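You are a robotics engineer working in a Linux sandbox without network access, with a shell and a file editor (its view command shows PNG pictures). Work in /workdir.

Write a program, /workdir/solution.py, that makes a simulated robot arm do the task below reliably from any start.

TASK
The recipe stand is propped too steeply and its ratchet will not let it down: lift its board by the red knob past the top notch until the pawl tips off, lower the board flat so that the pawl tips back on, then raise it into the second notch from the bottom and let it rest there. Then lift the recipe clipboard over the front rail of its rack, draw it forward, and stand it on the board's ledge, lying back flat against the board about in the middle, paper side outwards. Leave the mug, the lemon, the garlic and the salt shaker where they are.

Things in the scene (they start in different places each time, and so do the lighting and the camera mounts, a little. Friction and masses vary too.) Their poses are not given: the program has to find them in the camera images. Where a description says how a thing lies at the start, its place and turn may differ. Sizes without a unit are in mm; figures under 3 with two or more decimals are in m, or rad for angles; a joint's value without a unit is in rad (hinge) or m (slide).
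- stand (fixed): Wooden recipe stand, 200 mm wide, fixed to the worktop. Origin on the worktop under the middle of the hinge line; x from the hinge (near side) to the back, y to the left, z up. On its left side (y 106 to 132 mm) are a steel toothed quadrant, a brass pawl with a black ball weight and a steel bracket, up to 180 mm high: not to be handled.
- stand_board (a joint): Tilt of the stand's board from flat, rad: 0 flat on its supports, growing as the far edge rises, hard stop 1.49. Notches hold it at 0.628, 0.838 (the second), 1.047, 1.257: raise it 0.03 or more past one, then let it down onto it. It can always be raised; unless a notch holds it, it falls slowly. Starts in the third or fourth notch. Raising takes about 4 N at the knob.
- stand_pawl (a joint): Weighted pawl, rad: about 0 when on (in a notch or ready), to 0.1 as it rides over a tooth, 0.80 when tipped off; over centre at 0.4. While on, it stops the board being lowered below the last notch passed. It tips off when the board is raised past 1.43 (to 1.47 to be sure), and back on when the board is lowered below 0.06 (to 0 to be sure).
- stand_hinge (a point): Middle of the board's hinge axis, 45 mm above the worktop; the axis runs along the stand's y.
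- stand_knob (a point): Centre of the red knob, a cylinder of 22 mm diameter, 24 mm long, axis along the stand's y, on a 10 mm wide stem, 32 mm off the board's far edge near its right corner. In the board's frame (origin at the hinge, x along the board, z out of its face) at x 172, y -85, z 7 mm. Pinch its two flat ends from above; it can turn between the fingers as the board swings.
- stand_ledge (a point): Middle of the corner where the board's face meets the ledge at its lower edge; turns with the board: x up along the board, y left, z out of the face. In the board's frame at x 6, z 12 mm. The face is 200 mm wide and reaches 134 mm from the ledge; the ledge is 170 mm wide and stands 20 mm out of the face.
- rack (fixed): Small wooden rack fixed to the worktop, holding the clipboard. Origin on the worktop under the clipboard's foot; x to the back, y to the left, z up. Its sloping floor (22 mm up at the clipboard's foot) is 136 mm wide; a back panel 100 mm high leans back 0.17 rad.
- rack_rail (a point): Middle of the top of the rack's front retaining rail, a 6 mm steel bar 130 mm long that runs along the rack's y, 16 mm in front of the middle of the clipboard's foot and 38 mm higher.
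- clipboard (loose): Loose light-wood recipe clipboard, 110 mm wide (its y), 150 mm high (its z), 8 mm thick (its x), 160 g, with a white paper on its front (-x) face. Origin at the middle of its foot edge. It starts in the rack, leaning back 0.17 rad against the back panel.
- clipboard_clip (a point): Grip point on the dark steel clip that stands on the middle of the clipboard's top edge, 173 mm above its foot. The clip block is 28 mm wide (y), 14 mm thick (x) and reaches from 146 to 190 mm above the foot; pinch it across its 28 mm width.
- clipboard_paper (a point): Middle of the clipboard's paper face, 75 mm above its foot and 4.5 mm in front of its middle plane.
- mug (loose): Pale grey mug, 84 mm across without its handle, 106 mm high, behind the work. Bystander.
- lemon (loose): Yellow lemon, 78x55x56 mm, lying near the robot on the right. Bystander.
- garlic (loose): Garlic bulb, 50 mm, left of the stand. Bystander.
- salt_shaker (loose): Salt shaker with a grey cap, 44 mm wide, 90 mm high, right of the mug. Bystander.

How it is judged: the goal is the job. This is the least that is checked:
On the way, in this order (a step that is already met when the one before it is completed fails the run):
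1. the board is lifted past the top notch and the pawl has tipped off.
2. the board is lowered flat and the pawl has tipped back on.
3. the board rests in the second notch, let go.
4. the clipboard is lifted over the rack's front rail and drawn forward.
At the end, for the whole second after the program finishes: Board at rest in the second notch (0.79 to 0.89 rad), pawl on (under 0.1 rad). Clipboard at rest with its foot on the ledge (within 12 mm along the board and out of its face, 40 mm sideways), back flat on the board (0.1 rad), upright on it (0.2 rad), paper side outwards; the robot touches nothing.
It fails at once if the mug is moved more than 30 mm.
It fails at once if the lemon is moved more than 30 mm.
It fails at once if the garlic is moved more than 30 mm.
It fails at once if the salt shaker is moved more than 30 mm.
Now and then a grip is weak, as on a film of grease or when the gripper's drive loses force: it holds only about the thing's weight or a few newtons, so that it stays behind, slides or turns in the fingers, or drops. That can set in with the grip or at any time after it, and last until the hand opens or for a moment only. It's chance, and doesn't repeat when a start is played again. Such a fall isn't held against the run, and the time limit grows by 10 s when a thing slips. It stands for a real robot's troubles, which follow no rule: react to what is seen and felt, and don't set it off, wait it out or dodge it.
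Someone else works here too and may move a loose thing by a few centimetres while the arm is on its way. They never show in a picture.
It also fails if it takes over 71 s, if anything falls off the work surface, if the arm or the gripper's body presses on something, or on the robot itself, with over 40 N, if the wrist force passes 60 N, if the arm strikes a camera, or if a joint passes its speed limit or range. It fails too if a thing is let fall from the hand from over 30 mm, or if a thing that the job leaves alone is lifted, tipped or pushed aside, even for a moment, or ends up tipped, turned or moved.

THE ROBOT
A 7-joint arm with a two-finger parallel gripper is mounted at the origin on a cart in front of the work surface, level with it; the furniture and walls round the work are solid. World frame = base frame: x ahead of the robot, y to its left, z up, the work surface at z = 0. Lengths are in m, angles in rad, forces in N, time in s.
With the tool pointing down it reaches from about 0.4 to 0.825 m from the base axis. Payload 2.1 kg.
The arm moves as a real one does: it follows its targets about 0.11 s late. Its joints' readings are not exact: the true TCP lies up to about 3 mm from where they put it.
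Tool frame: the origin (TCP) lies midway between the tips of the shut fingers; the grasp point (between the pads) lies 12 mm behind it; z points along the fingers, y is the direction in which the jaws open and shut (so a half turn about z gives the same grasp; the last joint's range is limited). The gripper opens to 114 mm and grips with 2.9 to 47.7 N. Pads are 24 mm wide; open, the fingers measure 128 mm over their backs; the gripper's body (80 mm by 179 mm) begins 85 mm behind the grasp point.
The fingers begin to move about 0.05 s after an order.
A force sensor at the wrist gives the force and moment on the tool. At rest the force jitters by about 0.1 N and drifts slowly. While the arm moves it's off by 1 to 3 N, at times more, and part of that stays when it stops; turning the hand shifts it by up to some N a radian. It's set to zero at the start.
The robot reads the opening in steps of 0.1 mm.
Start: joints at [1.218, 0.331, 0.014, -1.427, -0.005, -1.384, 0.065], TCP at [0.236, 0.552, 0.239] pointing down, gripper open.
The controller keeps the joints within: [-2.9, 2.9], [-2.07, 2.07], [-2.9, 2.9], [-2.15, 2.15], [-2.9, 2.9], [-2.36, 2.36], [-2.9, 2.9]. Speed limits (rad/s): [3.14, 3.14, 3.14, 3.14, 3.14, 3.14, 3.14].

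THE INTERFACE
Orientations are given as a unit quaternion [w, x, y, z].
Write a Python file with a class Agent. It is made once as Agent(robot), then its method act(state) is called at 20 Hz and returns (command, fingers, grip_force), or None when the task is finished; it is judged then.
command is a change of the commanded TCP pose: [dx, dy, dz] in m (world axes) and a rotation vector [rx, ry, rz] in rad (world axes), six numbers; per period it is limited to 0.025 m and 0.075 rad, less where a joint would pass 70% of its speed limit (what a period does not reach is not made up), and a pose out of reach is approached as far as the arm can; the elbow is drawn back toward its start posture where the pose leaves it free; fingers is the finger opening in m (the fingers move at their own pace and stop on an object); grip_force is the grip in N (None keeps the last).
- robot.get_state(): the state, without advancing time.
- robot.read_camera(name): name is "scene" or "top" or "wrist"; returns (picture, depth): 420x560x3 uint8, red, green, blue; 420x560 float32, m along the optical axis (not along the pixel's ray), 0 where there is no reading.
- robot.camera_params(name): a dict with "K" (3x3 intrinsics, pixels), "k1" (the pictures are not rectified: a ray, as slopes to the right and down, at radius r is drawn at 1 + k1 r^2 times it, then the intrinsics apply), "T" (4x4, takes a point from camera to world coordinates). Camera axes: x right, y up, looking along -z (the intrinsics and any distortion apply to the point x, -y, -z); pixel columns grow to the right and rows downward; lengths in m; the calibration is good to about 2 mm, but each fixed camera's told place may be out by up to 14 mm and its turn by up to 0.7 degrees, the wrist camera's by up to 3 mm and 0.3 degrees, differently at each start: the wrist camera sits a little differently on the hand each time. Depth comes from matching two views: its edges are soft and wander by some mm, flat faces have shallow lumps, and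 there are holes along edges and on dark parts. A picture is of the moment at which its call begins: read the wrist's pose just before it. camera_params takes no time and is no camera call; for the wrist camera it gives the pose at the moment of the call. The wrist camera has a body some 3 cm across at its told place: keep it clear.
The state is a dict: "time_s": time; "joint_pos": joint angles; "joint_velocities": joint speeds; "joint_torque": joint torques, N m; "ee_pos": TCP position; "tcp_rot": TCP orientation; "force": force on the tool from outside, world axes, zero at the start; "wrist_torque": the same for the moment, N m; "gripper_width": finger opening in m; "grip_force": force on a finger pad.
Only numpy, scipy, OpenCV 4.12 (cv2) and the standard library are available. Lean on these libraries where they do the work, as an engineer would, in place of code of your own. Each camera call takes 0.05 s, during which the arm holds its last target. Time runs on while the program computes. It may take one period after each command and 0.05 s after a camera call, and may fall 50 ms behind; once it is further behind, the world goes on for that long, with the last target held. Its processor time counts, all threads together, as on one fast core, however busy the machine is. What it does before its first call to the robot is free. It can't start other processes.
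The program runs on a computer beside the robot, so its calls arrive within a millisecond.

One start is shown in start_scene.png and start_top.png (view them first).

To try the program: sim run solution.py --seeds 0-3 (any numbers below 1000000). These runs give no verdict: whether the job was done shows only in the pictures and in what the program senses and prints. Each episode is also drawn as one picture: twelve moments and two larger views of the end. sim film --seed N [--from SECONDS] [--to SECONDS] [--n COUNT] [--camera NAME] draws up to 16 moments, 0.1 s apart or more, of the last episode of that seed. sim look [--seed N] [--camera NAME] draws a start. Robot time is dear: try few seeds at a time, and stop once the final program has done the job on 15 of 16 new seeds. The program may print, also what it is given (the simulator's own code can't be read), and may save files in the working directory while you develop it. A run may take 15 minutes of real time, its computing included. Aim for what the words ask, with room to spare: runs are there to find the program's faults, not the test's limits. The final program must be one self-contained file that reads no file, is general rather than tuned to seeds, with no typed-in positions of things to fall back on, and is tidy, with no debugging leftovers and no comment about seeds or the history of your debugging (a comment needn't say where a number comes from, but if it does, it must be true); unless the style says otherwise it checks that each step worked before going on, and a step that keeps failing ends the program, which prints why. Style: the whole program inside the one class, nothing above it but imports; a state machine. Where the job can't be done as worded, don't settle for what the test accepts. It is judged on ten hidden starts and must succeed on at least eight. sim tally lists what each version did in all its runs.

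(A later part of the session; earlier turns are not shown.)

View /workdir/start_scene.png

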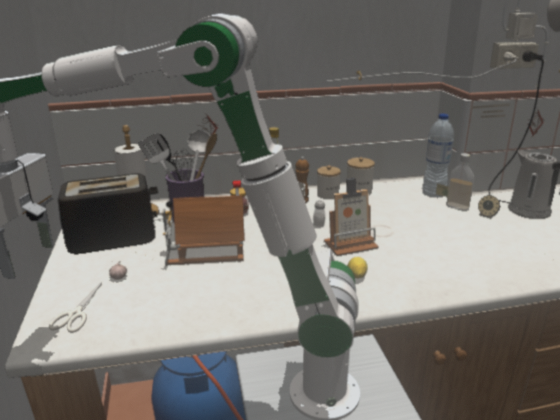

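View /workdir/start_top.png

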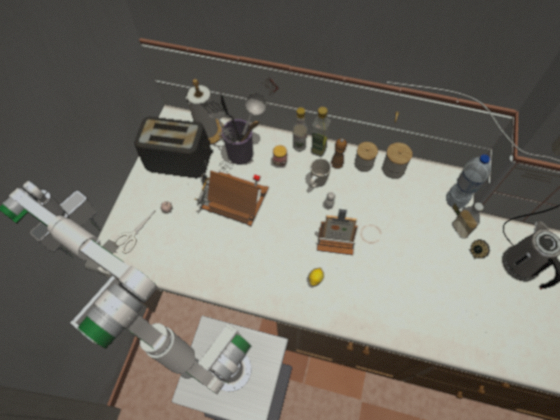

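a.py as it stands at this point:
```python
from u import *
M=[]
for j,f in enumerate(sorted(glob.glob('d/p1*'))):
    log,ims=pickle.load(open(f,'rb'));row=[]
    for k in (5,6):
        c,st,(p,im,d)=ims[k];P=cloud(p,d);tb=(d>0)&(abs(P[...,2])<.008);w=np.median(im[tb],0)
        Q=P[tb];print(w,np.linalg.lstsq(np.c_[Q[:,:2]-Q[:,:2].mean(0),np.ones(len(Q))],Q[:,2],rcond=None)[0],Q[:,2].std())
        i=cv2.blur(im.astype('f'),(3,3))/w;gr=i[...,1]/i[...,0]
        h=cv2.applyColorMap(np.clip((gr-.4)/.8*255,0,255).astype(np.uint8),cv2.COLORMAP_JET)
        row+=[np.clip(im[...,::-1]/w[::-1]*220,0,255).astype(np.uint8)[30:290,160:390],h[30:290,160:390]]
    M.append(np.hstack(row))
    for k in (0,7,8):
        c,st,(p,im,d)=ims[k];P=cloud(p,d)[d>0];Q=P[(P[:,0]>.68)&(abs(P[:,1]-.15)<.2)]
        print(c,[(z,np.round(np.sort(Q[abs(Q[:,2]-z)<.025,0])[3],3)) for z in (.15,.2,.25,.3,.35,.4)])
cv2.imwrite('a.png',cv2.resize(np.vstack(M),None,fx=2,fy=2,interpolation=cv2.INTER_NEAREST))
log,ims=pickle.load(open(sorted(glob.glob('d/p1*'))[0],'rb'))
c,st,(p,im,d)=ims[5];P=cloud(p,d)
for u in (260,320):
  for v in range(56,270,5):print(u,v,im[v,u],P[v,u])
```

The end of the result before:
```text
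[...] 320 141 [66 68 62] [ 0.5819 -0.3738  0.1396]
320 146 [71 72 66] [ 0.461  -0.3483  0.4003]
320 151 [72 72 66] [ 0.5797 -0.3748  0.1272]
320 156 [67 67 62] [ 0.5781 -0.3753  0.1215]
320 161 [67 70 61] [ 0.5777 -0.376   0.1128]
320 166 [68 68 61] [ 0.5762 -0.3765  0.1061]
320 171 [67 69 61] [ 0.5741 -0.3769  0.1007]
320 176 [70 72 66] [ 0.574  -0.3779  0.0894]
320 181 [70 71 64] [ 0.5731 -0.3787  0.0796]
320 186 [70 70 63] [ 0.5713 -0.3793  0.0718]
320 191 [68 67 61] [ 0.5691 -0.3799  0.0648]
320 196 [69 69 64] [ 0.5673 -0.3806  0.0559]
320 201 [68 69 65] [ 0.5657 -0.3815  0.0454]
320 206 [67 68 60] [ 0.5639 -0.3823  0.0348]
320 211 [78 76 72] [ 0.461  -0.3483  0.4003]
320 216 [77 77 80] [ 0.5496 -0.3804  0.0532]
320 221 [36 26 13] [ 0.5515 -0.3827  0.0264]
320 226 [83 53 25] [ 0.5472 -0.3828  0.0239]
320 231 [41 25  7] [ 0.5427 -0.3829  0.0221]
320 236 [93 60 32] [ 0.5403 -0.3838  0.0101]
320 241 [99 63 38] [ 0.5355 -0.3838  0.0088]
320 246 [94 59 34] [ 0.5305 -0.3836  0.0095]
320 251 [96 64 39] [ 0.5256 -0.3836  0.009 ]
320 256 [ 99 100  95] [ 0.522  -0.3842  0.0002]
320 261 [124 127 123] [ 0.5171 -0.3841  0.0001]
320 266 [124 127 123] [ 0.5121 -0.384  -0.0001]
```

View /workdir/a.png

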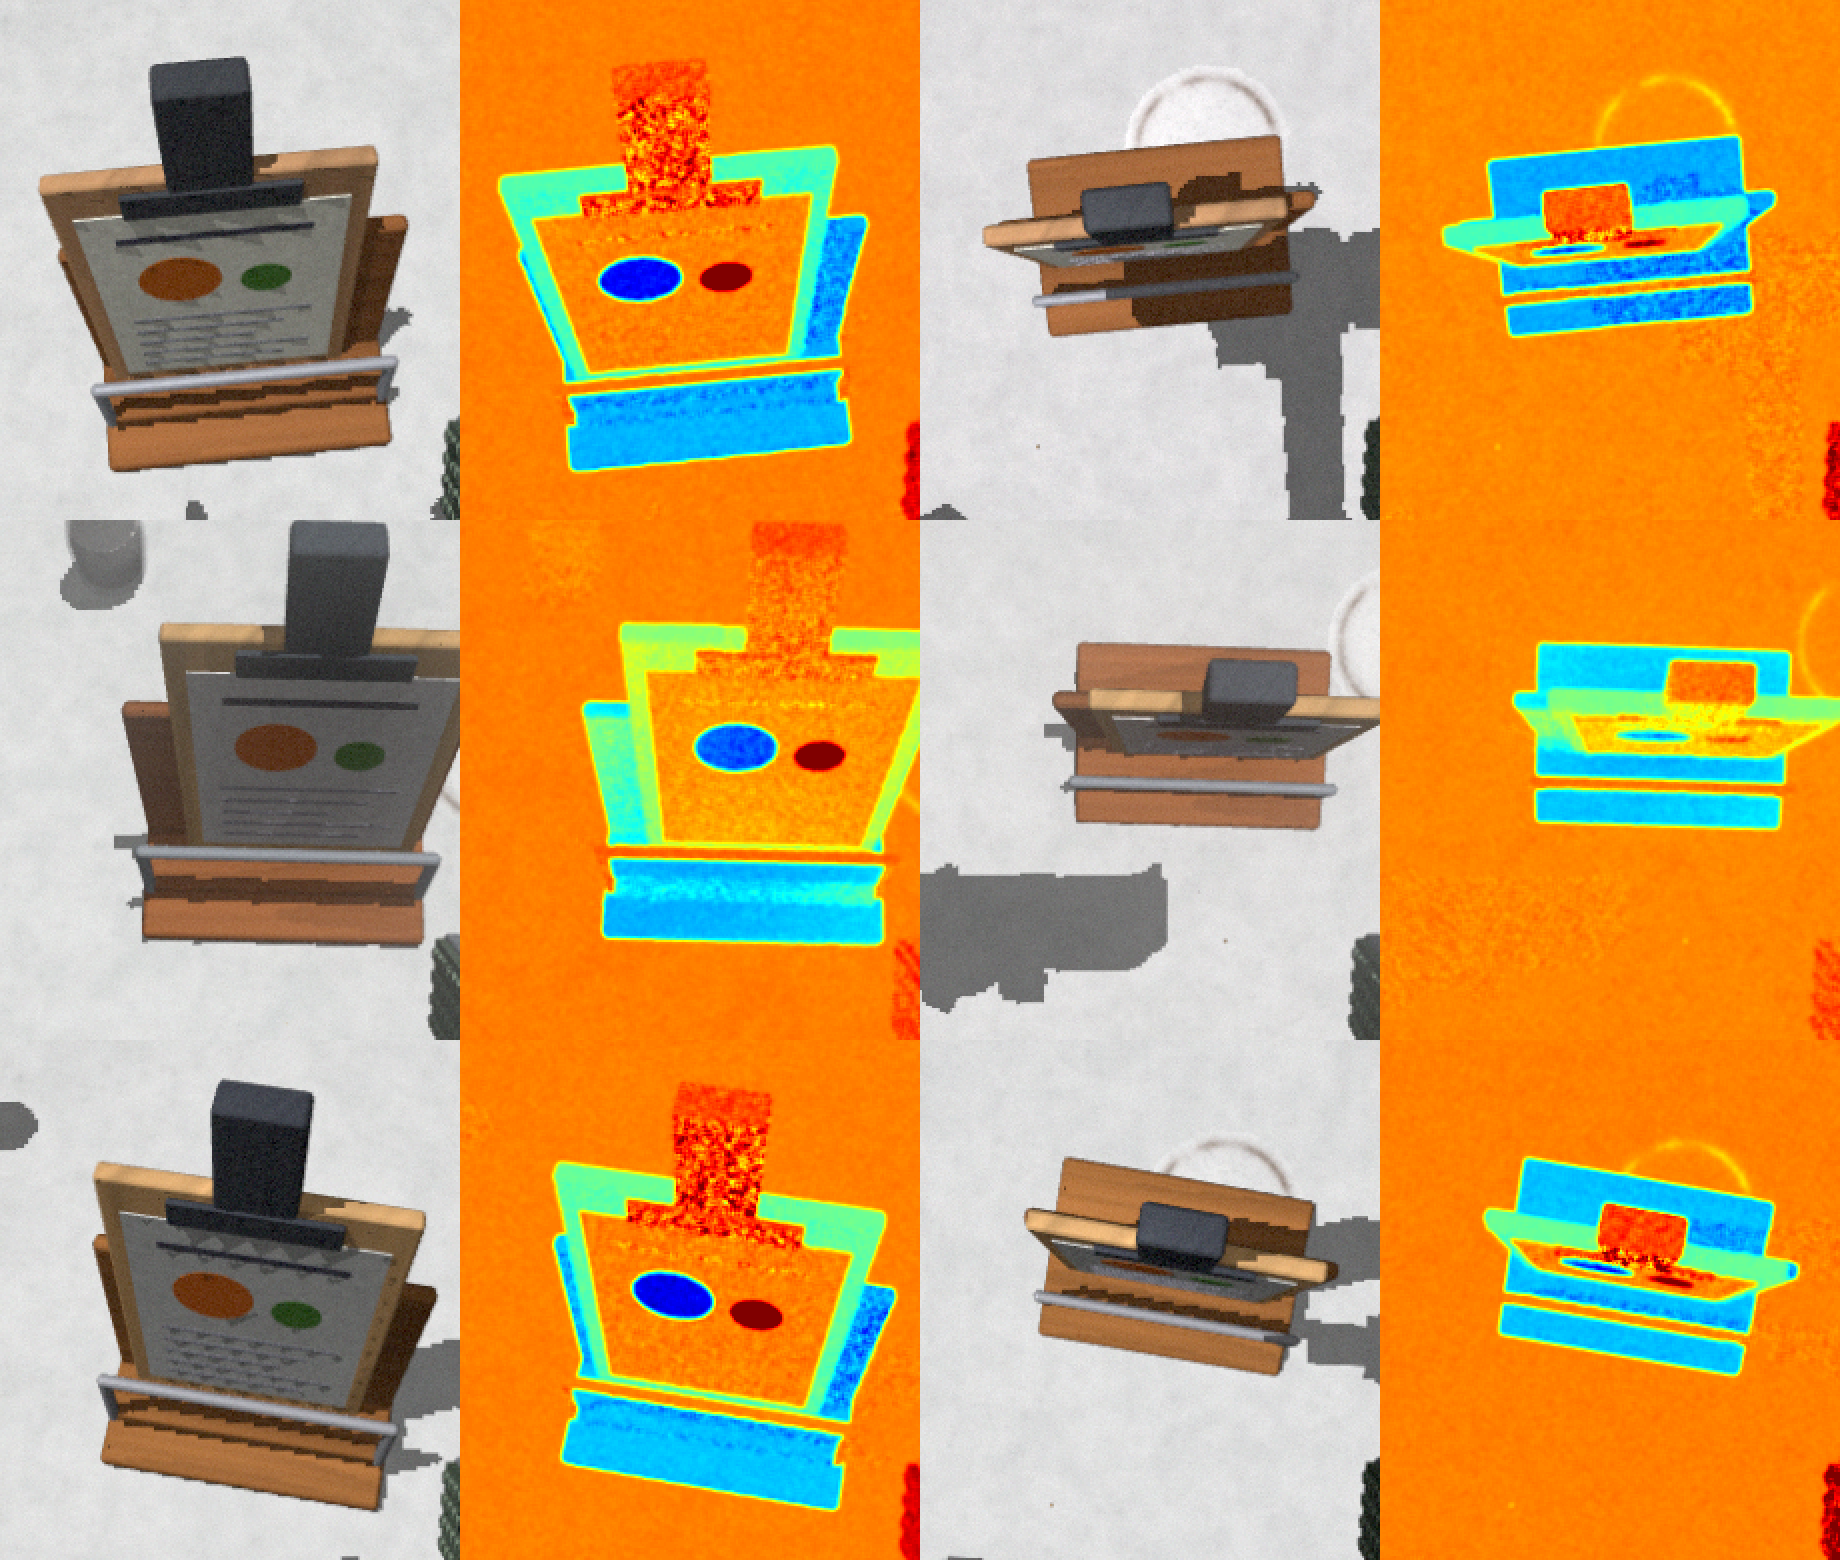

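```bash
cd /workdir; cat > solution.py <<'E'
from collections import Counter
from types import SimpleNamespace

import cv2
import numpy as np
from scipy import ndimage
from scipy.optimize import least_squares
from scipy.spatial.transform import Rotation


class Agent:
    """Resets the recipe stand to its second notch and stands the clipboard on it.

    A state machine: each state is a generator that yields one arm command per
    period and returns the next state. Poses are 4x4 matrices; units are m, rad, N, s.
    """

    PERIOD = 0.05
    X, Y, Z = np.eye(3)

    # Stand. Boxes are (low corner, high corner) in the frame of their part.
    HINGE_HEIGHT = 0.045
    NOTCHES = np.array([0.628, 0.838, 1.047, 1.257])
    GOAL_TILT = NOTCHES[1]
    PAWL_OFF_TILT = 1.47
    KNOB = np.array([0.172, -0.085, 0.007])
    KNOB_RADIUS, KNOB_LENGTH = 0.011, 0.024
    BOARD = np.array([[0.0, -0.1, 0.002], [0.14, 0.1, 0.012]])
    LEDGE = np.array([[-0.002, -0.085, 0.012], [0.006, 0.085, 0.032]])
    SEAT = np.array([0.006, 0.0, 0.016])  # the placed clipboard's foot, board frame

    # Clipboard and rack.
    PLATE = np.array([[-0.0045, -0.055, 0.0], [0.004, 0.055, 0.15]])
    CLIP = np.array([[-0.007, -0.014, 0.146], [0.007, 0.014, 0.19]])
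    CLIP_GRIP = np.array([0.0, 0.0, 0.171])
    CLIP_WIDTH = 0.028
    RACK_LEAN = 0.17
    RAIL_HEIGHT = 0.06

    # Hand.
    PAD_DEPTH = 0.012
    WIDE, AJAR = 0.114, 0.056
    KNOB_FORCE, CLIP_FORCE = 25.0, 45.0

    def __init__(self, robot):
        self.robot = robot
        self.rays = {name: self.pixel_rays(name) for name in ("top", "wrist")}
        self.sensed = robot.get_state()
        self.target = self.tcp()
        self.opening, self.squeeze = self.WIDE, self.KNOB_FORCE
        self.force_zero = np.zeros(3)

        self.overview = None  # top picture from before the arm covers the work
        self.hinge = None  # frame of the board when flat
        self.tilt = None
        self.knob_grip = None  # hand pose relative to the knob's centre, world axes
        self.racked = None  # where the clipboard stood in its rack
        self.clipboard = None
        self.held = None  # clipboard in the tool frame

        self.visits = Counter()
        self.state = self.survey
        self.steps = self.state()

    def act(self, state):
        self.sensed = state
        while self.state is not None:
            try:
                return next(self.steps), self.opening, self.squeeze
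            except StopIteration as finished:
                self.enter(finished.value)
        return None

    def enter(self, state):
        self.visits[state] += 1
        if self.visits[state] > 6:
            state = self.give_up(f"the step '{state.__name__}' keeps failing")
        self.state = state
        self.steps = state() if state else None

    def give_up(self, reason):
        print(f"Stopped at {self.sensed['time_s']:.1f} s: {reason}.")

    def retry(self, state, reason):
        print(f"At {self.sensed['time_s']:.1f} s {reason}; back to '{state.__name__}'.")
        return state

    # ------------------------------------------------------------ states: the stand

    def survey(self):
        """Find the knob from above, then measure the stand with the wrist camera."""
        yield from self.pause(0.05)
        view = self.look("top")
        self.overview = self.overview or view
        knob = self.spot_knob(view)
        if knob is None:
            return self.retry(self.survey, "the top camera shows no knob")
        above = self.hand_pose(knob + [0.0, 0.06, 0.09], 0.0)
        yield from self.move(above, speed=0.45, around_base=True)
        yield from self.reach(self.shifted(above, -0.085 * self.X))
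        found = self.fit_stand(self.look("wrist"))
        if found is None:
            return self.retry(self.survey, "the wrist camera shows no stand")
        self.hinge, self.tilt = found
        return self.grasp_knob

    def grasp_knob(self):
        knob = self.knob_at(self.tilt)
        grasp = self.hand_pose(knob - (self.PAD_DEPTH + 0.003) * self.Z, self.yaw(self.hinge))
        self.opening = self.AJAR
        above = self.shifted(grasp, 0.045 * self.Z)
        if self.tilt < self.NOTCHES[0]:
            yield from self.move(self.at_height(grasp, 0.24))
        yield from self.reach(above)
        yield from self.reach(grasp, speed=0.1)
        self.tare()
        if not (yield from self.pinch(self.KNOB_LENGTH, self.KNOB_FORCE)):
            return self.retry(self.check_board, "the fingers missed the knob")
        seen = self.knob_in_hand()
        if seen is None:
            return self.retry(self.check_board, "the knob is not between the pads")
        if self.knob_grip is None:
            # The notch's angle is exact, so this close look ties the hinge to the hand.
            self.hinge = self.shifted(self.hinge, seen - knob)
        self.note_knob(seen)
        if self.tilt > self.GOAL_TILT + 0.1:
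            return self.tip_pawl_off
        return self.lower_flat

    def tip_pawl_off(self):
        if not (yield from self.swing_board(self.PAWL_OFF_TILT)):
            return self.retry(self.check_board, "the board did not get past the top notch")
        return self.lower_flat

    def lower_flat(self):
        """Getting all the way down also proves that the pawl was off."""
        if not (yield from self.swing_board(0.0)):
            return self.retry(self.check_board, "the board was not lowered flat")
        return self.set_notch

    def set_notch(self):
        for tilt in (self.GOAL_TILT + 0.08, self.GOAL_TILT):
            if not (yield from self.swing_board(tilt)):
                return self.retry(self.check_board, "the board was not set in its notch")
        return self.check_board

    def check_board(self):
        """Let go of the knob and see where the board comes to rest."""
        yield from self.let_go()
        yield from self.move(self.at_height(self.target, 0.26))
        self.opening = self.WIDE
        for expected in (self.tilt, 0.4, self.NOTCHES[2]):
            spot = self.knob_at(expected) + self.hinge[:3, :3] @ [-0.06, 0.04, 0.0]
            yield from self.reach(self.at_height(self.hand_pose(spot, self.yaw(self.hinge)), 0.27))
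            tilt = yield from self.resting_tilt()
            if tilt is not None:
                break
        else:
            return self.retry(self.check_board, "the knob is not seen at rest")
        if abs(tilt - self.GOAL_TILT) < 0.045:
            self.tilt = self.GOAL_TILT
            return self.find_clipboard
        self.tilt = tilt
        return self.retry(self.grasp_knob, f"the board rests at {tilt:.2f} rad")

    # -------------------------------------------------------- states: the clipboard

    def find_clipboard(self):
        """Measure the clipboard wherever it is, and decide what is left to do."""
        self.opening = self.WIDE
        found = None
        for viewpoint in self.search_viewpoints():
            yield from self.travel(viewpoint)
            found = self.detect_clipboard(self.look("wrist"))
            if found is not None:
                break
        if found is None:
            return self.give_up("the clipboard cannot be found")
        self.clipboard = found
        if self.racked is None:
            self.racked = found
        if self.is_seated(found):
            return self.check_result
        return self.grasp_clip

    def grasp_clip(self):
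        grasp = self.plan_clip_grasp()
        if grasp is None:
            return self.give_up("the clipboard lies so that it cannot be stood up by its clip")
        yield from self.reach(grasp @ self.pose([0.0, 0.0, -0.055]))
        self.opening = self.AJAR
        # Look once more from close by: it may have been moved meanwhile.
        view = self.look("wrist")
        if self.agreement(view, self.clipboard) < 0.7:
            return self.retry(self.find_clipboard, "the clipboard is no longer where it was")
        self.tare()
        if not (yield from self.move(grasp, speed=0.07, guard=12.0)):
            yield from self.move(self.shifted(self.target, 0.02 * self.Z))
            return self.retry(self.find_clipboard, "the fingers met something above the clip")
        yield from self.pause(0.15)
        if not (yield from self.pinch(self.CLIP_WIDTH, self.CLIP_FORCE)):
            return self.retry(self.withdraw, "the fingers missed the clip")
        self.held = np.linalg.inv(grasp) @ self.clipboard
        return self.lift_clipboard

    def lift_clipboard(self):
        """Up until the foot is over the rail, then forward out of the rack."""
        start = self.clipboard
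        rise = self.RAIL_HEIGHT + 0.03 - start[2, 3]
        lifted = self.shifted(start, rise / start[2, 2] * start[:3, 2] - 0.004 * start[:3, 0])
        if not (yield from self.carry(lifted, speed=0.09)):
            return self.retry(self.withdraw, "the clipboard did not come up with the hand")
        forward = -np.cross(self.racked[:3, 1], self.Z)
        if not (yield from self.carry(self.shifted(lifted, 0.085 * forward))):
            return self.retry(self.withdraw, "the clipboard was lost over the rail")
        return self.carry_to_stand

    def carry_to_stand(self):
        """Pass in front of the stand to a spot above the ledge."""
        x, y, _ = self.local(self.hinge, self.clipboard[:3, 3])
        lean = Rotation.from_euler("y", self.RACK_LEAN)
        front = min(x, -0.035)
        route = [[front, min(0.5 * y, -0.19), 0.055]] if x > front else []
        for foot in route + [[-0.015, 0.0, 0.06]]:
            if not (yield from self.carry(self.hinge @ self.pose(foot, lean), speed=0.22)):
                return self.retry(self.withdraw, "the clipboard was lost on the way")
        return self.place_clipboard

    def place_clipboard(self):
        """Foot into the ledge's corner, lean back about it, slide down to touch."""
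        hover = self.seated_pose(along=0.009, out=0.006)
        upright = self.pose(hover[:3, 3], Rotation.from_matrix(self.clipboard[:3, :3]))
        for waypoint in (upright, hover):
            if not (yield from self.carry(waypoint, speed=0.09)):
                return self.retry(self.withdraw, "the clipboard slipped over the ledge")
        to_hand = np.linalg.inv(self.held)
        for along in (0.006, -0.004):
            self.tare()
            yield from self.move(self.seated_pose(along, 0.001) @ to_hand, speed=0.012, guard=4.0)
        return self.withdraw

    def withdraw(self):
        yield from self.let_go()
        yield from self.move(self.shifted(self.target, 0.05 * self.Z), speed=0.12)
        return self.find_clipboard

    def check_result(self):
        yield from self.pause(0.3)
        found = self.detect_clipboard(self.look("wrist"))
        if found is None or not self.is_seated(found):
            return self.retry(self.find_clipboard, "the clipboard has not stayed on the ledge")
        print(f"Done at {self.sensed['time_s']:.1f} s.")
        return None

    # ------------------------------------------------------------ handling the board

    def board_pose(self, tilt):
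        return self.hinge @ self.pose([0, 0, 0], Rotation.from_euler("y", -tilt))

    def knob_at(self, tilt):
        return self.world(self.board_pose(tilt), self.KNOB)

    def tilt_of(self, knob):
        x, _, z = self.local(self.hinge, knob)
        return np.arctan2(z, x) - np.arctan2(self.KNOB[2], self.KNOB[0])

    def knob_in_hand(self):
        """Centre of the knob in the world if it is between the pads, else None."""
        knob = self.measure_knob(self.look("wrist", level=False))
        if knob is None or not self.holds(self.KNOB_LENGTH):
            return None
        x, _, z = self.local(self.tcp(), knob)
        if abs(x) > 0.015 or z > 0.003:
            return None
        return self.world(self.tcp(), np.array([x, 0.0, z]))

    def note_knob(self, knob):
        self.tilt = self.tilt_of(knob)
        self.knob_grip = self.shifted(self.target, -self.knob_at(self.tilt))

    def swing_board(self, goal):
        """Lead the knob along its arc until it is seen at the goal; False if it is not."""
        for _ in range(4):
            start = self.tilt
            for share in self.ease(abs(goal - start) / 0.65 + 0.3):
                tilt = start + share * (goal - start)
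                axes = self.board_pose(tilt)[:3, :3]
                load = self.force() @ axes
                if abs(load[2]) > 16.0 or not self.holds(self.KNOB_LENGTH):
                    break
                self.knob_grip[:3, 3] += axes[:, :2] @ self.give_way(load[:2])
                yield self.command(self.shifted(self.knob_grip, self.knob_at(tilt)))
            yield from self.relax(0.25)
            knob = self.knob_in_hand()
            if knob is None:
                self.tilt = tilt
                return False
            self.note_knob(knob)
            if abs(self.tilt - goal) < 0.015:
                return True
        return False

    def resting_tilt(self):
        """Watch the knob until it keeps still; None if it is out of sight."""
        last = np.inf
        for _ in range(15):
            knob = self.measure_knob(self.look("wrist"))
            if knob is None:
                return None
            tilt = self.tilt_of(knob)
            if abs(tilt - last) < 0.008:
                return tilt
            last = tilt
            yield from self.pause(0.35)
        return None

    # -------------------------------------------------------- handling the clipboard

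    def seated_pose(self, along=0.0, out=0.0):
        foot = self.SEAT + [along, 0.0, out]
        lying_back = Rotation.from_euler("y", np.pi / 2)
        return self.board_pose(self.GOAL_TILT) @ self.pose(foot, lying_back)

    def is_seated(self, clipboard):
        error = np.linalg.inv(self.seated_pose()) @ clipboard
        turn = Rotation.from_matrix(error[:3, :3]).as_rotvec()
        return (np.all(np.abs(error[:3, 3]) < [0.008, 0.025, 0.009])
                and np.all(np.abs(turn) < [0.1, 0.06, 0.06]))

    def search_viewpoints(self):
        """Hand poses from which to look for the clipboard, likeliest first."""
        if self.clipboard is None:
            for spot in self.spot_clipboard(self.overview):
                for back in (0.1, 0.13):
                    yield self.hand_pose([spot[0] - back, spot[1], 0.29], 0.0, -0.08)
            return
        middle = self.world(self.clipboard, 0.1 * self.Z)
        yield self.hand_pose([middle[0] - 0.05, middle[1], 0.29], 0.0)
        for dx, dy in ((0.0, 0.0), (-0.12, 0.0), (0.12, 0.0), (0.0, 0.15), (0.0, -0.15)):
            yield self.hand_pose([max(middle[0] + dx - 0.03, 0.38), middle[1] + dy, 0.33], 0.0)

    def plan_clip_grasp(self):
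        """Hand pose that pinches the clip across its width, as nearly downward as it can."""
        lean = np.arctan2(-self.clipboard[2, 0], self.clipboard[2, 2])
        if lean < -0.7 or abs(self.clipboard[2, 1]) > 0.6:
            return None
        pitch = np.clip(-lean, -1.1, -self.RACK_LEAN)
        at_clip = self.hand_pose(self.CLIP_GRIP, 0.0, pitch)
        return self.clipboard @ at_clip @ self.pose(self.PAD_DEPTH * self.Z)

    def carry(self, goal, speed=0.15):
        """Bring the held clipboard to a pose, making up for any shift in the fingers."""
        for _ in range(3):
            self.tare()
            yield from self.move(goal @ np.linalg.inv(self.held), speed, turn_speed=0.6,
                                 guard=10.0, holding=self.CLIP_WIDTH)
            yield from self.relax(0.2)
            self.clipboard = self.tcp() @ self.held
            held = self.clipboard_in_hand()
            if held is None:
                return False
            self.held = held
            self.target = self.tcp()
            self.clipboard = self.target @ held
            if np.linalg.norm(self.clipboard[:3, 3] - goal[:3, 3]) < 0.005:
                return True
        return False

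    # ------------------------------------------------------------------------ motion

    def tcp(self):
        turn = Rotation.from_quat(np.roll(self.sensed["tcp_rot"], -1))
        return self.pose(self.sensed["ee_pos"], turn)

    def force(self):
        return self.sensed["force"] - self.force_zero

    def tare(self):
        self.force_zero = np.array(self.sensed["force"])

    def holds(self, width):
        return abs(self.sensed["gripper_width"] - width) < 0.004

    def command(self, pose):
        step = self.difference(self.target, pose)
        self.target = pose
        return step

    def ease(self, duration):
        """Shares of a path from 0 to 1, one a period, starting and ending at rest."""
        periods = max(int(np.ceil(duration / self.PERIOD)), 2)
        return 0.5 - 0.5 * np.cos(np.linspace(0.0, np.pi, periods + 1)[1:])

    @staticmethod
    def give_way(load, slack=3.0):
        """Step for one period that yields to the part of a load beyond the slack."""
        return np.clip(2e-5 * (load - np.clip(load, -slack, slack)), -0.001, 0.001)

    def pause(self, duration):
        for _ in range(round(duration / self.PERIOD)):
            yield np.zeros(6)

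    def relax(self, duration):
        """Stand still, but yield to a heavy load."""
        for _ in range(round(duration / self.PERIOD)):
            yield self.command(self.shifted(self.target, self.give_way(self.force(), 8.0)))

    def move(self, goal, speed=0.25, turn_speed=0.9, guard=25.0, holding=None, around_base=False):
        """Move smoothly; False if stopped by a force over the guard or by a lost grip."""
        start = self.target
        step = self.difference(start, goal)
        length, angle = np.linalg.norm(step[:3]), np.linalg.norm(step[3:])
        duration = max(length / speed, angle / turn_speed, 1.8 * np.sqrt(length))
        here, there = complex(*start[:2, 3]), complex(*goal[:2, 3])
        for share in self.ease(duration):
            if np.linalg.norm(self.force()) > guard and self.force() @ step[:3] < 0:
                yield self.command(self.tcp())
                return False
            if holding and not self.holds(holding):
                return False
            pose = self.shifted(start, share * step[:3])
            pose[:3, :3] = Rotation.from_rotvec(share * step[3:]).as_matrix() @ start[:3, :3]
            if around_base:
                spiral = here * (there / here) ** share
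                pose[:2, 3] = spiral.real, spiral.imag
            yield self.command(pose)
        return True

    def reach(self, goal, **options):
        """Move through free space, come to rest and take out any remaining error."""
        for _ in range(3):
            free = yield from self.move(goal, **options)
            yield from self.pause(0.25)
            self.target = self.tcp()
            if not free or np.linalg.norm(self.target[:3, 3] - goal[:3, 3]) < 0.0015:
                break

    def travel(self, goal):
        """Reach a pose by a way that stays above the work."""
        if self.target[2, 3] < 0.22:
            yield from self.move(self.at_height(self.target, 0.25))
        yield from self.reach(goal, speed=0.35, around_base=True)

    def pinch(self, width, force):
        """Shut gently, letting the thing centre the hand, then grip; True if it is held."""
        self.opening, self.squeeze = 0.0, 8.0
        jaw_axis = self.target[:3, 1]
        widths = []
        while len(widths) < 6 or (np.ptp(widths[-4:]) > 0.0002 and len(widths) < 50):
            nudge = jaw_axis * self.give_way(2.0 * self.force() @ jaw_axis)
            yield self.command(self.shifted(self.target, nudge))
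            widths.append(self.sensed["gripper_width"])
        self.squeeze = force
        yield from self.pause(0.2)
        return self.holds(width)

    def let_go(self):
        self.opening = self.AJAR
        for _ in range(30):
            yield from self.pause(self.PERIOD)
            if self.sensed["gripper_width"] > self.AJAR - 0.004:
                break

    # -------------------------------------------------------------------- perception

    def pixel_rays(self, name):
        """Each pixel's ray in camera axes, scaled to unit depth."""
        params = self.robot.camera_params(name)
        pixels = np.mgrid[:560, :420].T.reshape(-1, 1, 2).astype(np.float32)
        slopes = cv2.undistortPoints(pixels, params["K"], np.array([params["k1"], 0, 0, 0]))
        right, down = slopes.reshape(420, 560, 2).transpose(2, 0, 1)
        return np.dstack([right, -down, -np.ones_like(right)])

    def look(self, name, level=True):
        """A picture with world points and colour masks; `level` scales depth to the worktop."""
        self.sensed = self.robot.get_state()
        params = self.robot.camera_params(name)
        picture, depth = self.robot.read_camera(name)
        eye = params["T"][:3, 3].astype(np.float32)
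        rays = cv2.transform(self.rays[name], params["T"][:3, :3])
        drop = -rays[..., 2] * depth
        worktop = np.abs(drop - eye[2]) < 0.025 * eye[2]
        if level and worktop.sum() > 5000:
            depth = depth * (eye[2] / np.median(drop[worktop]))
        white = np.median(picture[worktop][::20], axis=0) if worktop.any() else np.full(3, 128.0)
        balanced = cv2.transform(cv2.blur(picture, (3, 3)).astype(np.float32), np.diag(1 / white))
        hue, saturation, value = cv2.split(cv2.cvtColor(balanced, cv2.COLOR_RGB2HSV))
        return SimpleNamespace(
            params=params, eye=eye, rays=rays, depth=depth, valid=depth > 0,
            points=eye + rays * depth[..., None],
            red=((hue < 12) | (hue > 345)) & (saturation > 0.5) & (value > 0.15),
            wood=(hue > 13) & (hue < 48) & (saturation > 0.22) & (value > 0.15),
            dark=(saturation < 0.35) & (value < 0.5))

    @staticmethod
    def blobs(mask, least):
        """Masks of the connected regions of at least so many pixels, largest first."""
        _, labels, stats, _ = cv2.connectedComponentsWithStats(mask.astype(np.uint8))
        areas = stats[1:, cv2.CC_STAT_AREA]
        return [labels == i + 1 for i in np.argsort(-areas) if areas[i] >= least]

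    def spot_knob(self, view):
        """Rough place of the knob: the red spot in reach with most raised wood beside it."""
        height = self.HINGE_HEIGHT + self.KNOB[0] * np.sin(self.NOTCHES[2:]).mean()
        wood = view.points[view.wood & view.valid & (view.points[..., 2] > 0.06)]
        best, most = None, 100
        for blob in self.blobs(view.red, 4):
            ray = view.rays[blob].mean(axis=0)
            spot = view.eye + ray * (height - view.eye[2]) / ray[2]
            support = np.sum(np.linalg.norm(wood - spot - [-0.03, 0.08, -0.09], axis=1) < 0.1)
            if 0.3 < np.hypot(*spot[:2]) < 0.8 and support > most:
                best, most = spot, support
        return best

    def spot_clipboard(self, view):
        """Rough places of tall things in reach, those with most wood round them first."""
        x, y, z = np.moveaxis(view.points, 2, 0)
        off_stand = np.abs(self.local(self.hinge, view.points)[..., 1] - 0.015) > 0.145
        near = view.valid & off_stand & (x > 0.3) & (np.hypot(x, y) < 0.85)
        wood = view.points[near & view.wood & (z > -0.01)][:, :2]
        spots = [np.median(view.points[blob], axis=0)[:2]
                 for blob in self.blobs(near & (z > 0.115) & (z < 0.23), 40)]
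        return sorted(spots, key=lambda s: -np.sum(np.linalg.norm(wood - s, axis=1) < 0.1))[:2]

    def measure_knob(self, view):
        """Centre of the knob from its outline and the depth of its middle, or None."""
        for blob in self.blobs(view.red, 300):
            inset = cv2.distanceTransform(blob.astype(np.uint8), cv2.DIST_L2, 3)
            core = (inset > 0.6 * inset.max()) & view.valid
            if core.sum() < 10 or blob[[0, -1]].any() or blob[:, [0, -1]].any():
                continue
            ray = view.rays[blob].mean(axis=0)
            depth = np.median(view.depth[core]) + 0.95 * self.KNOB_RADIUS / np.linalg.norm(ray)
            knob = (view.eye + ray * depth).astype(float)
            if self.hinge is None or np.linalg.norm(self.knob_at(self.tilt_of(knob)) - knob) < 0.02:
                return knob
        return None

    def fit_stand(self, view):
        """Hinge frame and notch angle, from the knob and the board's face; or None."""
        knob = self.measure_knob(view)
        if knob is None:
            return None
        heights = self.HINGE_HEIGHT + self.KNOB[0] * np.sin(self.NOTCHES)
        wood = view.points[ndimage.binary_erosion(view.wood & view.valid, iterations=2)][::5]
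        wood = wood[(wood[:, 2] > 0.08) & (np.linalg.norm(wood - knob, axis=1) < 0.22)]
        if len(wood) < 200:
            return None
        _, normal = self.dominant_plane(wood, view.eye)
        notch = np.argmin(np.abs(self.NOTCHES - np.arccos(normal[2])))
        tilt = self.NOTCHES[notch]

        def board(yaw):
            return self.pose(knob, Rotation.from_euler("ZY", [yaw, -tilt])) @ self.pose(-self.KNOB)

        def gaps(unknown):
            return self.box_distance(self.local(board(unknown[0]), wood) - unknown[1] * self.Z,
                                     self.BOARD)

        fit = least_squares(gaps, [np.arctan2(-normal[1], -normal[0]), 0.0],
                            loss="cauchy", f_scale=0.0015)
        if np.median(np.abs(fit.fun)) > 0.003 or abs(heights[notch] - knob[2]) > 0.015:
            return None
        return self.pose(board(fit.x[0])[:3, 3], Rotation.from_euler("z", fit.x[0])), tilt

    @staticmethod
    def dominant_plane(points, eye):
        """A point on the best-supported plane, and its normal on the camera's side."""
        random = np.random.default_rng(0)
        a, b, c = points[random.integers(len(points), size=(3, 300))]
        normals = np.cross(b - a, c - a) + 1e-12
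        normals /= np.linalg.norm(normals, axis=1, keepdims=True)
        sample = points[::len(points) // 1500 + 1]
        close = np.abs(sample @ normals.T - np.sum(a * normals, axis=1)) < 0.002
        inliers = sample[close[:, np.argmax(close.sum(axis=0))]]
        centre, axes = cv2.PCACompute(inliers.astype(float), None)
        return centre[0], axes[2] * np.sign(axes[2] @ (eye - centre[0]))

    def detect_clipboard(self, view):
        """Pose of the clipboard, however it lies, or None.

        Its outline is sought in each of the main planes of whatever is neither
        worktop nor the stand's board, then fitted and checked against the picture.
        """
        height = view.points[..., 2]
        raised = view.valid & (height > 0.0045) & (height < 0.23) & (view.depth > 0.2)
        points, dark = view.points[raised][::2], view.dark[raised][::2]
        on_board = self.local(self.board_pose(self.tilt), points)
        loose = self.box_distance(on_board, self.BOARD, self.LEDGE) > 0.0045
        points, dark = points[loose], dark[loose]
        unexplained = points
        best, best_score = None, 0.75
        for _ in range(6):
            if len(unexplained) < 300 or best_score > 0.9:
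                break
            centre, normal = self.dominant_plane(unexplained, view.eye)
            unexplained = unexplained[np.abs((unexplained - centre) @ normal) > 0.003]
            guess = self.match_outline(points, dark, centre, normal)
            fitted = self.refine_clipboard(points, guess, np.ones(6, bool))
            for turn in (0.0, np.pi):
                pose = fitted @ self.pose([0, 0, 0], Rotation.from_euler("z", turn))
                score = self.agreement(view, pose)
                if score > best_score:
                    best, best_score = pose, score
        return best

    def match_outline(self, points, dark, centre, normal):
        """Best pose of the clipboard with its paper in the given plane, by template matching."""
        cell, half, reach = 0.004, 32, 80
        facing = Rotation.align_vectors([-normal], [self.X])[0]
        plane = self.pose(centre - 0.004 * normal, facing)
        flat = self.local(plane, points)
        inside = (np.abs(flat[:, 1:]).max(axis=1) < reach * cell)
        inside &= np.abs(flat[:, 0] + 0.004) < np.where(dark, 0.008, 0.004)
        columns, rows = (np.round(flat[inside, 1:] / cell).astype(int) + reach).T
        image = np.zeros((2 * reach + 1, 2 * reach + 1, 2), np.float32)
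        image[rows, columns, 0] = 1.0
        image[rows, columns, 1] = dark[inside]
        image = cv2.morphologyEx(image, cv2.MORPH_CLOSE, np.ones((3, 3)))

        middle = 0.5 * self.CLIP[1, 2]
        z, y = np.mgrid[-half:half + 1, -half:half + 1] * cell
        grid = np.dstack([0 * y, y, z + middle])
        outline = self.box_distance(grid, self.PLATE, self.CLIP)
        template = np.dstack([np.select([outline < 0, outline < 0.016], [1.0, -1.0]),
                              4.0 * (self.box_distance(grid, self.CLIP) < 0)]).astype(np.float32)
        matches = []
        for degrees in range(0, 360, 6):
            spin = cv2.getRotationMatrix2D((half, half), -degrees, 1.0)
            turned = cv2.warpAffine(template, spin, template.shape[:2])
            _, score, _, corner = cv2.minMaxLoc(cv2.matchTemplate(image, turned, cv2.TM_CCORR))
            matches.append((score, degrees, corner))
        _, degrees, corner = max(matches)
        offset = [0.0, *((np.array(corner) + half - reach) * cell)]
        spun = self.pose(offset, Rotation.from_euler("x", degrees, degrees=True))
        return plane @ spun @ self.pose(-middle * self.Z)

    def refine_clipboard(self, points, pose, free, margins=(0.008, 0.004)):
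        """Fit the clipboard's solid to the points near it.

        `free` picks among its three shifts and its three turns about the clip.
        """
        def adjusted(unknown):
            change = np.zeros(6)
            change[free] = unknown
            about_clip = self.pose(self.CLIP_GRIP + change[:3], Rotation.from_rotvec(10 * change[3:]))
            return pose @ about_clip @ self.pose(-self.CLIP_GRIP)

        def gaps(unknown, near):
            surface = self.box_distance(self.local(adjusted(unknown), near), self.PLATE, self.CLIP)
            return np.r_[surface, 0.3 * unknown]

        for margin in margins:
            near = points[self.box_distance(self.local(pose, points), self.PLATE, self.CLIP) < margin]
            fit = least_squares(gaps, np.zeros(np.sum(free)), loss="cauchy", f_scale=margin / 3,
                                x_scale=0.003, max_nfev=15, args=(near[::len(near) // 1000 + 1],))
            pose = adjusted(fit.x)
        return pose

    def agreement(self, view, clipboard):
        """How well a picture bears out a clipboard pose, from 0 to 1.

        The worst, over clip, wood and paper, of the share of that part's
        unhidden pixels that have the expected depth and colour.
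        """
        sparse = np.s_[::3, ::3]
        eye, rays = self.local(clipboard, view.eye), view.rays[sparse] @ clipboard[:3, :3]
        core = np.array([[0.0, 0.003, 0.003], [0.0, -0.003, -0.003]])
        to_clip = self.ray_depth(eye, rays, self.CLIP + core)
        to_plate = self.ray_depth(eye, rays, self.PLATE + core)
        expected = np.minimum(to_clip, to_plate)
        depth, valid = view.depth[sparse], view.valid[sparse]
        seen = self.local(clipboard, view.points[sparse])
        there = ~valid | (self.box_distance(seen, self.PLATE, self.CLIP) < 0.005)
        shown = np.isfinite(expected) & (there | (depth > expected))
        x, y, z = np.moveaxis(eye + rays * np.where(shown, expected, 0.0)[..., None], 2, 0)
        clip = shown & (to_clip <= to_plate)
        front = x < self.PLATE[0, 0] + 1e-4
        paper = shown & front & (np.abs(y) < 0.04) & (z > 0.02) & (z < 0.13)
        wood = shown & ~clip & (np.abs(y) > np.where(front, 0.047, 0.0))
        if clip.sum() < 15 or (shown & ~clip).sum() < 50:
            return 0.0
        parts = ((clip, view.dark[sparse], 1.0), (paper, ~view.wood[sparse], 0.85),
                 (wood, view.wood[sparse], 0.7))
        return min(min(np.mean((there & colour)[part]) / usual, 1.0)
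                   for part, colour, usual in parts if part.sum() >= 15)

    def clipboard_in_hand(self):
        """The clipboard in the tool frame as now seen, or None if it has gone."""
        if not self.holds(self.CLIP_WIDTH):
            return None
        view = self.look("wrist", level=False)
        return self.held

    # ---------------------------------------------------------------------- geometry

    @staticmethod
    def pose(position, rotation=None):
        matrix = np.eye(4)
        matrix[:3, 3] = position
        if rotation is not None:
            matrix[:3, :3] = rotation.as_matrix()
        return matrix

    def hand_pose(self, position, yaw, pitch=0.0):
        """Fingers down and camera on the far side; a positive pitch leans the hand away."""
        return self.pose(position, Rotation.from_euler("ZYX", [yaw, pitch, np.pi]))

    def shifted(self, pose, offset):
        return self.pose(offset) @ pose

    def at_height(self, pose, height):
        return self.shifted(pose, (height - pose[2, 3]) * self.Z)

    @staticmethod
    def yaw(pose):
        return np.arctan2(-pose[0, 1], pose[1, 1])

    @staticmethod
    def difference(start, goal):
        turn = Rotation.from_matrix(goal[:3, :3] @ start[:3, :3].T)
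        return np.r_[goal[:3, 3] - start[:3, 3], turn.as_rotvec()]

    @staticmethod
    def world(pose, points):
        return points @ pose[:3, :3].T + pose[:3, 3]

    @staticmethod
    def local(pose, points):
        return (points - pose[:3, 3]) @ pose[:3, :3]

    @staticmethod
    def box_distance(points, *boxes):
        """Signed distance of points from a union of boxes."""
        distances = []
        for low, high in boxes:
            beyond = np.maximum(low - points, points - high)
            outside = np.linalg.norm(np.maximum(beyond, 0.0), axis=-1)
            distances.append(outside + np.minimum(beyond.max(axis=-1), 0.0))
        return np.min(distances, axis=0)

    @staticmethod
    def ray_depth(eye, rays, box):
        """Depth at which each ray enters a box; infinite where it misses."""
        with np.errstate(divide="ignore", invalid="ignore"):
            low, high = (box[0] - eye) / rays, (box[1] - eye) / rays
        enter, leave = np.minimum(low, high).max(axis=-1), np.maximum(low, high).min(axis=-1)
        return np.where((enter < leave) & (enter > 0), enter, np.inf)
E
cat > wrap.txt <<'E'

import pickle, time
np.set_printoptions(precision=4,suppress=True,linewidth=170)
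Base=Agent
class Spy:
    def __init__(s,r): s.r=r;s.ims=[];s.a=None
    def get_state(s): return s.r.get_state()
    def camera_params(s,n): return s.r.camera_params(n)
    def read_camera(s,n):
        st=s.r.get_state();p=s.r.camera_params(n);o=s.r.read_camera(n);a=s.a
        s.ims.append(dict(name=n,st=st,p=p,im=o[0],d=o[1],state=a.state.__name__,mem={k:np.copy(v) if isinstance(v,np.ndarray) else v for k,v in vars(a).items() if k in('hinge','tilt','held','clipboard','racked','depth_scale','white')}));return o
def pp(T): return None if T is None else np.r_[T[:3,3],Rotation.from_matrix(T[:3,:3]).as_euler('ZXY')]
class Agent(Base):
    def __init__(s,r):
        s.spy=Spy(r);s.spy.a=s;s.log=[];Base.__init__(s,s.spy);s.pk=0
    def act(s,st):
        s.pk=max(s.pk,np.linalg.norm(st['force']))
        s.log.append((st,s.state.__name__,s.target.copy(),s.opening,s.squeeze))
        try: o=Base.act(s,st)
        except Exception:
            import traceback;print(traceback.format_exc());o=None
        if o is None or (st['time_s']>69 and not hasattr(s,'saved')):
            s.saved=1;f='d/r_%.5f.pkl'%abs(s.spy.ims[0]['p']['T'][0,3]);pickle.dump((s.log,s.spy.ims),open(f,'wb'));print(f,'hinge',pp(s.hinge))
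        return s.tamper(o,st) if o is not None else o
    def tamper(s,o,st): return o
    def enter(s,n):
        if V: print('%.2f end %s peakF %.1f tilt %s q %s'%(s.sensed['time_s'],s.state.__name__,s.pk,s.tilt and round(s.tilt,3),np.round(s.sensed['joint_pos'],2)))
        s.pk=0;Base.enter(s,n)
    def note_knob(s,k):
        Base.note_knob(s,k)
        if V: print('   knob tilt %.3f'%s.tilt,s.local(s.tcp(),k),'off',k-s.knob_at(s.tilt),'F',s.force())
    def detect_clipboard(s,v):
        t=time.process_time();o=Base.detect_clipboard(s,v)
        print('   detect',pp(o),o is not None and round(s.agreement(v,o),2),'%.2fs'%(time.process_time()-t), '' if o is None or s.held is None else ('seat err',pp(np.linalg.inv(s.seated_pose())@o)));return o
    def clipboard_in_hand(s):
        o=Base.clipboard_in_hand(s)
        if V: print('   inhand',None if o is None else pp(np.linalg.inv(s.held)@o))
        return o
E
cat > go.sh <<'E'
(cat solution.py; echo "V=${V:-1}"; cat wrap.txt $2) > dev.py; sim run dev.py --seeds $1
E
sh go.sh 0-1
```

```text
seed 0: ran (33.67 s, 0.42 s of it while the program computed)
  peaks (forces smoothed over 0.04 s; joint_speed as a share of its limit): {'wrist_N': 10.7, 'joint_speed': 0.42}
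  printed:
    3.60 end survey peakF 3.7 tilt 1.257 q [ 0.36  0.03 -0.31 -1.67  0.01 -1.44  0.05]
       knob tilt 1.257 [ 0.     0.    -0.016] off [0. 0. 0.] F [ 0.0878  0.5155 -1.6161]
    7.00 end grasp_knob peakF 3.3 tilt 1.257 q [ 0.05  0.2  -0.15 -1.7   0.03 -1.24  0.13]
       knob tilt 1.462 [ 0.0014  0.     -0.0155] off [0.0001 0.0003 0.0001] F [ 1.4824  0.0975 -3.3794]
    7.95 end tip_pawl_off peakF 9.9 tilt 1.462 q [ 0.06  0.12 -0.13 -1.78  0.02 -1.25  0.16]
       knob tilt 0.009 [-0.0002  0.     -0.0172] off [-0.0006 -0.0007 -0.    ] F [ 2.907  -3.0805  0.6531]
    10.80 end lower_flat peakF 6.5 tilt 0.009 q [-0.09  0.57 -0.03 -1.56  0.01 -1.01  0.12]
       knob tilt 0.900 [ 0.0043  0.     -0.0163] off [-0.0001 -0.0003 -0.0001] F [-2.9295 -1.884  -7.5083]
       knob tilt 0.917 [ 0.0042  0.     -0.0163] off [-0.0001 -0.0003 -0.0001] F [-4.295  -2.2703 -8.7411]
       knob tilt 0.850 [ 0.004  0.    -0.016] off [-0.0001 -0.0003 -0.    ] F [-3.9024 -2.775  -2.6222]
    14.20 end set_notch peakF 11.0 tilt 0.85 q [-0.07  0.32 -0.03 -1.62  0.01 -1.2   0.14]
    17.05 end check_board peakF 5.8 tilt 0.838 q [ 0.01  0.16 -0.01 -1.58  0.   -1.41  0.23]
       detect [ 0.5601 -0.339   0.0212  0.0883 -0.009   0.1807] 0.97 0.16s 
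    19.15 end find_clipboard peakF 3.3 tilt 0.838 q [-0.5   0.28 -0.08 -1.38  0.07 -1.41 -0.59]
    22.21 end grasp_clip peakF 3.2 tilt 0.838 q [-0.48  0.52  0.03 -1.29 -0.02 -1.32 -0.54]
       inhand [ 0.  0.  0. -0.  0. -0.]
       inhand [ 0.  0.  0. -0.  0. -0.]
    24.06 end lift_clipboard peakF 3.7 tilt 0.838 q [-0.53  0.36  0.01 -1.37 -0.01 -1.41 -0.61]
       inhand [ 0.  0.  0. -0.  0. -0.]
       inhand [ 0.  0.  0. -0.  0. -0.]
    26.36 end carry_to_stand peakF 5.8 tilt 0.838 q [-0.02  0.08  0.14 -1.68 -0.02 -1.37  0.35]
       inhand [ 0.  0.  0. -0.  0. -0.]
       inhand [ 0.  0.  0. -0.  0. -0.]
    29.16 end place_clipboard peakF 7.3 tilt 0.838 q [-0.1   0.7   0.17 -1.09  0.05 -1.88  0.29]
    29.91 end withdraw peakF 4.9 tilt 0.838 q [-0.1   0.68  0.17 -1.02  0.05 -1.97  0.3 ]
       detect [ 0.4738  0.0213  0.0602 -0.2308  0.001   0.7449] 1.0 0.18s ('seat err', array([-0.0006,  0.0012, -0.0004,  0.0037, -0.0019,  0.0121]))
    31.66 end find_clipboard peakF 3.2 tilt 0.838 q [ 0.05  0.08  0.05 -1.62 -0.   -1.44  0.09]
       detect [ 0.4743  0.0237  0.0602 -0.2397  0.0053  0.7455] 1.0 0.17s ('seat err', array([-0.0006,  0.0037, -0.0004, -0.0002,  0.0072,  0.0127]))
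    Done at 32.2 s.
    32.16 end check_result peakF 1.5 tilt 0.838 q [ 0.05  0.08  0.04 -1.61 -0.   -1.44  0.09]
    d/r_0.11694.pkl hinge [ 0.4818  0.0181  0.045  -0.2348  0.      0.    ]
seed 1: ran (32.1 s, 0.55 s of it while the program computed)
  peaks (forces smoothed over 0.04 s; joint_speed as a share of its limit): {'wrist_N': 10.43, 'joint_speed': 0.42}
  printed:
    2.96 end survey peakF 3.4 tilt 1.047 q [ 0.6   0.12 -0.24 -1.58  0.03 -1.44  0.35]
       knob tilt 1.047 [-0.0022 -0.     -0.015 ] off [0. 0. 0.] F [ 0.1128 -2.0054 -3.5944]
    5.36 end grasp_knob peakF 4.2 tilt 1.047 q [ 0.29  0.32 -0.13 -1.58  0.04 -1.24 -0.07]
       knob tilt 1.448 [ 0.0006 -0.     -0.0128] off [-0.0002  0.0006 -0.0004] F [ 2.7015 -4.7952 -5.0442]
       knob tilt 1.468 [ 0.0007 -0.     -0.0128] off [-0.0002  0.0006 -0.0005] F [ 2.5214 -4.7265 -4.3415]
    7.31 end tip_pawl_off peakF 9.8 tilt 1.468 q [ 0.28  0.15 -0.11 -1.74  0.01 -1.25 -0.06]
       knob tilt 0.011 [-0.0019  0.     -0.0155] off [ 0.0006 -0.0004  0.    ] F [ 4.0076 -4.2493  0.543 ]
    10.21 end lower_flat peakF 7.4 tilt 0.011 q [ 0.19  0.59 -0.   -1.51  0.   -1.03 -0.04]
       knob tilt 0.891 [ 0.0049 -0.     -0.0147] off [ 0.0001 -0.0001  0.0001] F [ 0.8958 -2.6189 -3.3921]
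       knob tilt 0.919 [ 0.0049 -0.     -0.0146] off [ 0.0001 -0.0001  0.0001] F [-0.2126 -1.9464 -4.2787]
       knob tilt 0.841 [ 0.0049 -0.     -0.0145] off [ 0.0002 -0.0002  0.0002] F [-0.2069 -1.2019  0.3617]
    13.61 end set_notch peakF 9.4 tilt 0.841 q [ 0.19  0.36 -0.01 -1.57  0.   -1.22 -0.05]
    15.76 end check_board peakF 2.3 tilt 0.838 q [ 0.26  0.18 -0.   -1.55  0.   -1.41  0.03]
       detect [ 0.5575 -0.2585  0.021  -0.0339 -0.0037  0.1776] 0.95 0.16s 
    17.86 end find_clipboard peakF 3.2 tilt 0.838 q [-0.26  0.15 -0.19 -1.55  0.06 -1.38 -0.45]
    20.62 end grasp_clip peakF 2.4 tilt 0.838 q [-0.34  0.46 -0.03 -1.39  0.01 -1.29 -0.33]
       inhand [ 0.  0.  0. -0.  0.  0.]
       inhand [ 0.  0.  0. -0.  0.  0.]
    22.48 end lift_clipboard peakF 3.7 tilt 0.838 q [-0.37  0.27 -0.03 -1.48  0.01 -1.38 -0.37]
       inhand [ 0.  0.  0. -0.  0.  0.]
    24.52 end carry_to_stand peakF 4.4 tilt 0.838 q [ 0.18  0.08  0.18 -1.69 -0.02 -1.37  0.13]
       inhand [ 0.  0.  0. -0.  0.  0.]
       inhand [ 0.  0.  0. -0.  0.  0.]
    27.57 end place_clipboard peakF 3.8 tilt 0.838 q [ 0.22  0.71  0.16 -1.08 -0.03 -1.9   0.14]
    28.32 end withdraw peakF 4.7 tilt 0.838 q [ 0.23  0.7   0.16 -1.01 -0.03 -1.99  0.14]
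       detect [0.4563 0.1353 0.0596 0.2228 0.0005 0.7426] 1.0 0.17s ('seat err', array([ 0.0009,  0.0059,  0.0009, -0.0056,  0.0057,  0.0098]))
    30.02 end find_clipboard peakF 2.8 tilt 0.838 q [ 0.38  0.1  -0.   -1.6  -0.   -1.45  0.37]
       detect [ 0.4583  0.1278  0.0599  0.2509 -0.025   0.743 ] 1.0 0.19s ('seat err', array([ 0.0009, -0.0018,  0.0012, -0.0017, -0.032 ,  0.0099]))
    Done at 30.5 s.
    30.51 end check_result peakF 1.0 tilt 0.838 q [ 0.38  0.1  -0.01 -1.6   0.   -1.45  0.37]
    d/r_0.12706.pkl hinge [0.4641 0.1311 0.0444 0.2308 0.     0.    ]
seed 0 drawn, picture: /workdir/pics/film_9_0.png
seed 1 drawn, picture: /workdir/pics/film_9_1.png
2 run
```

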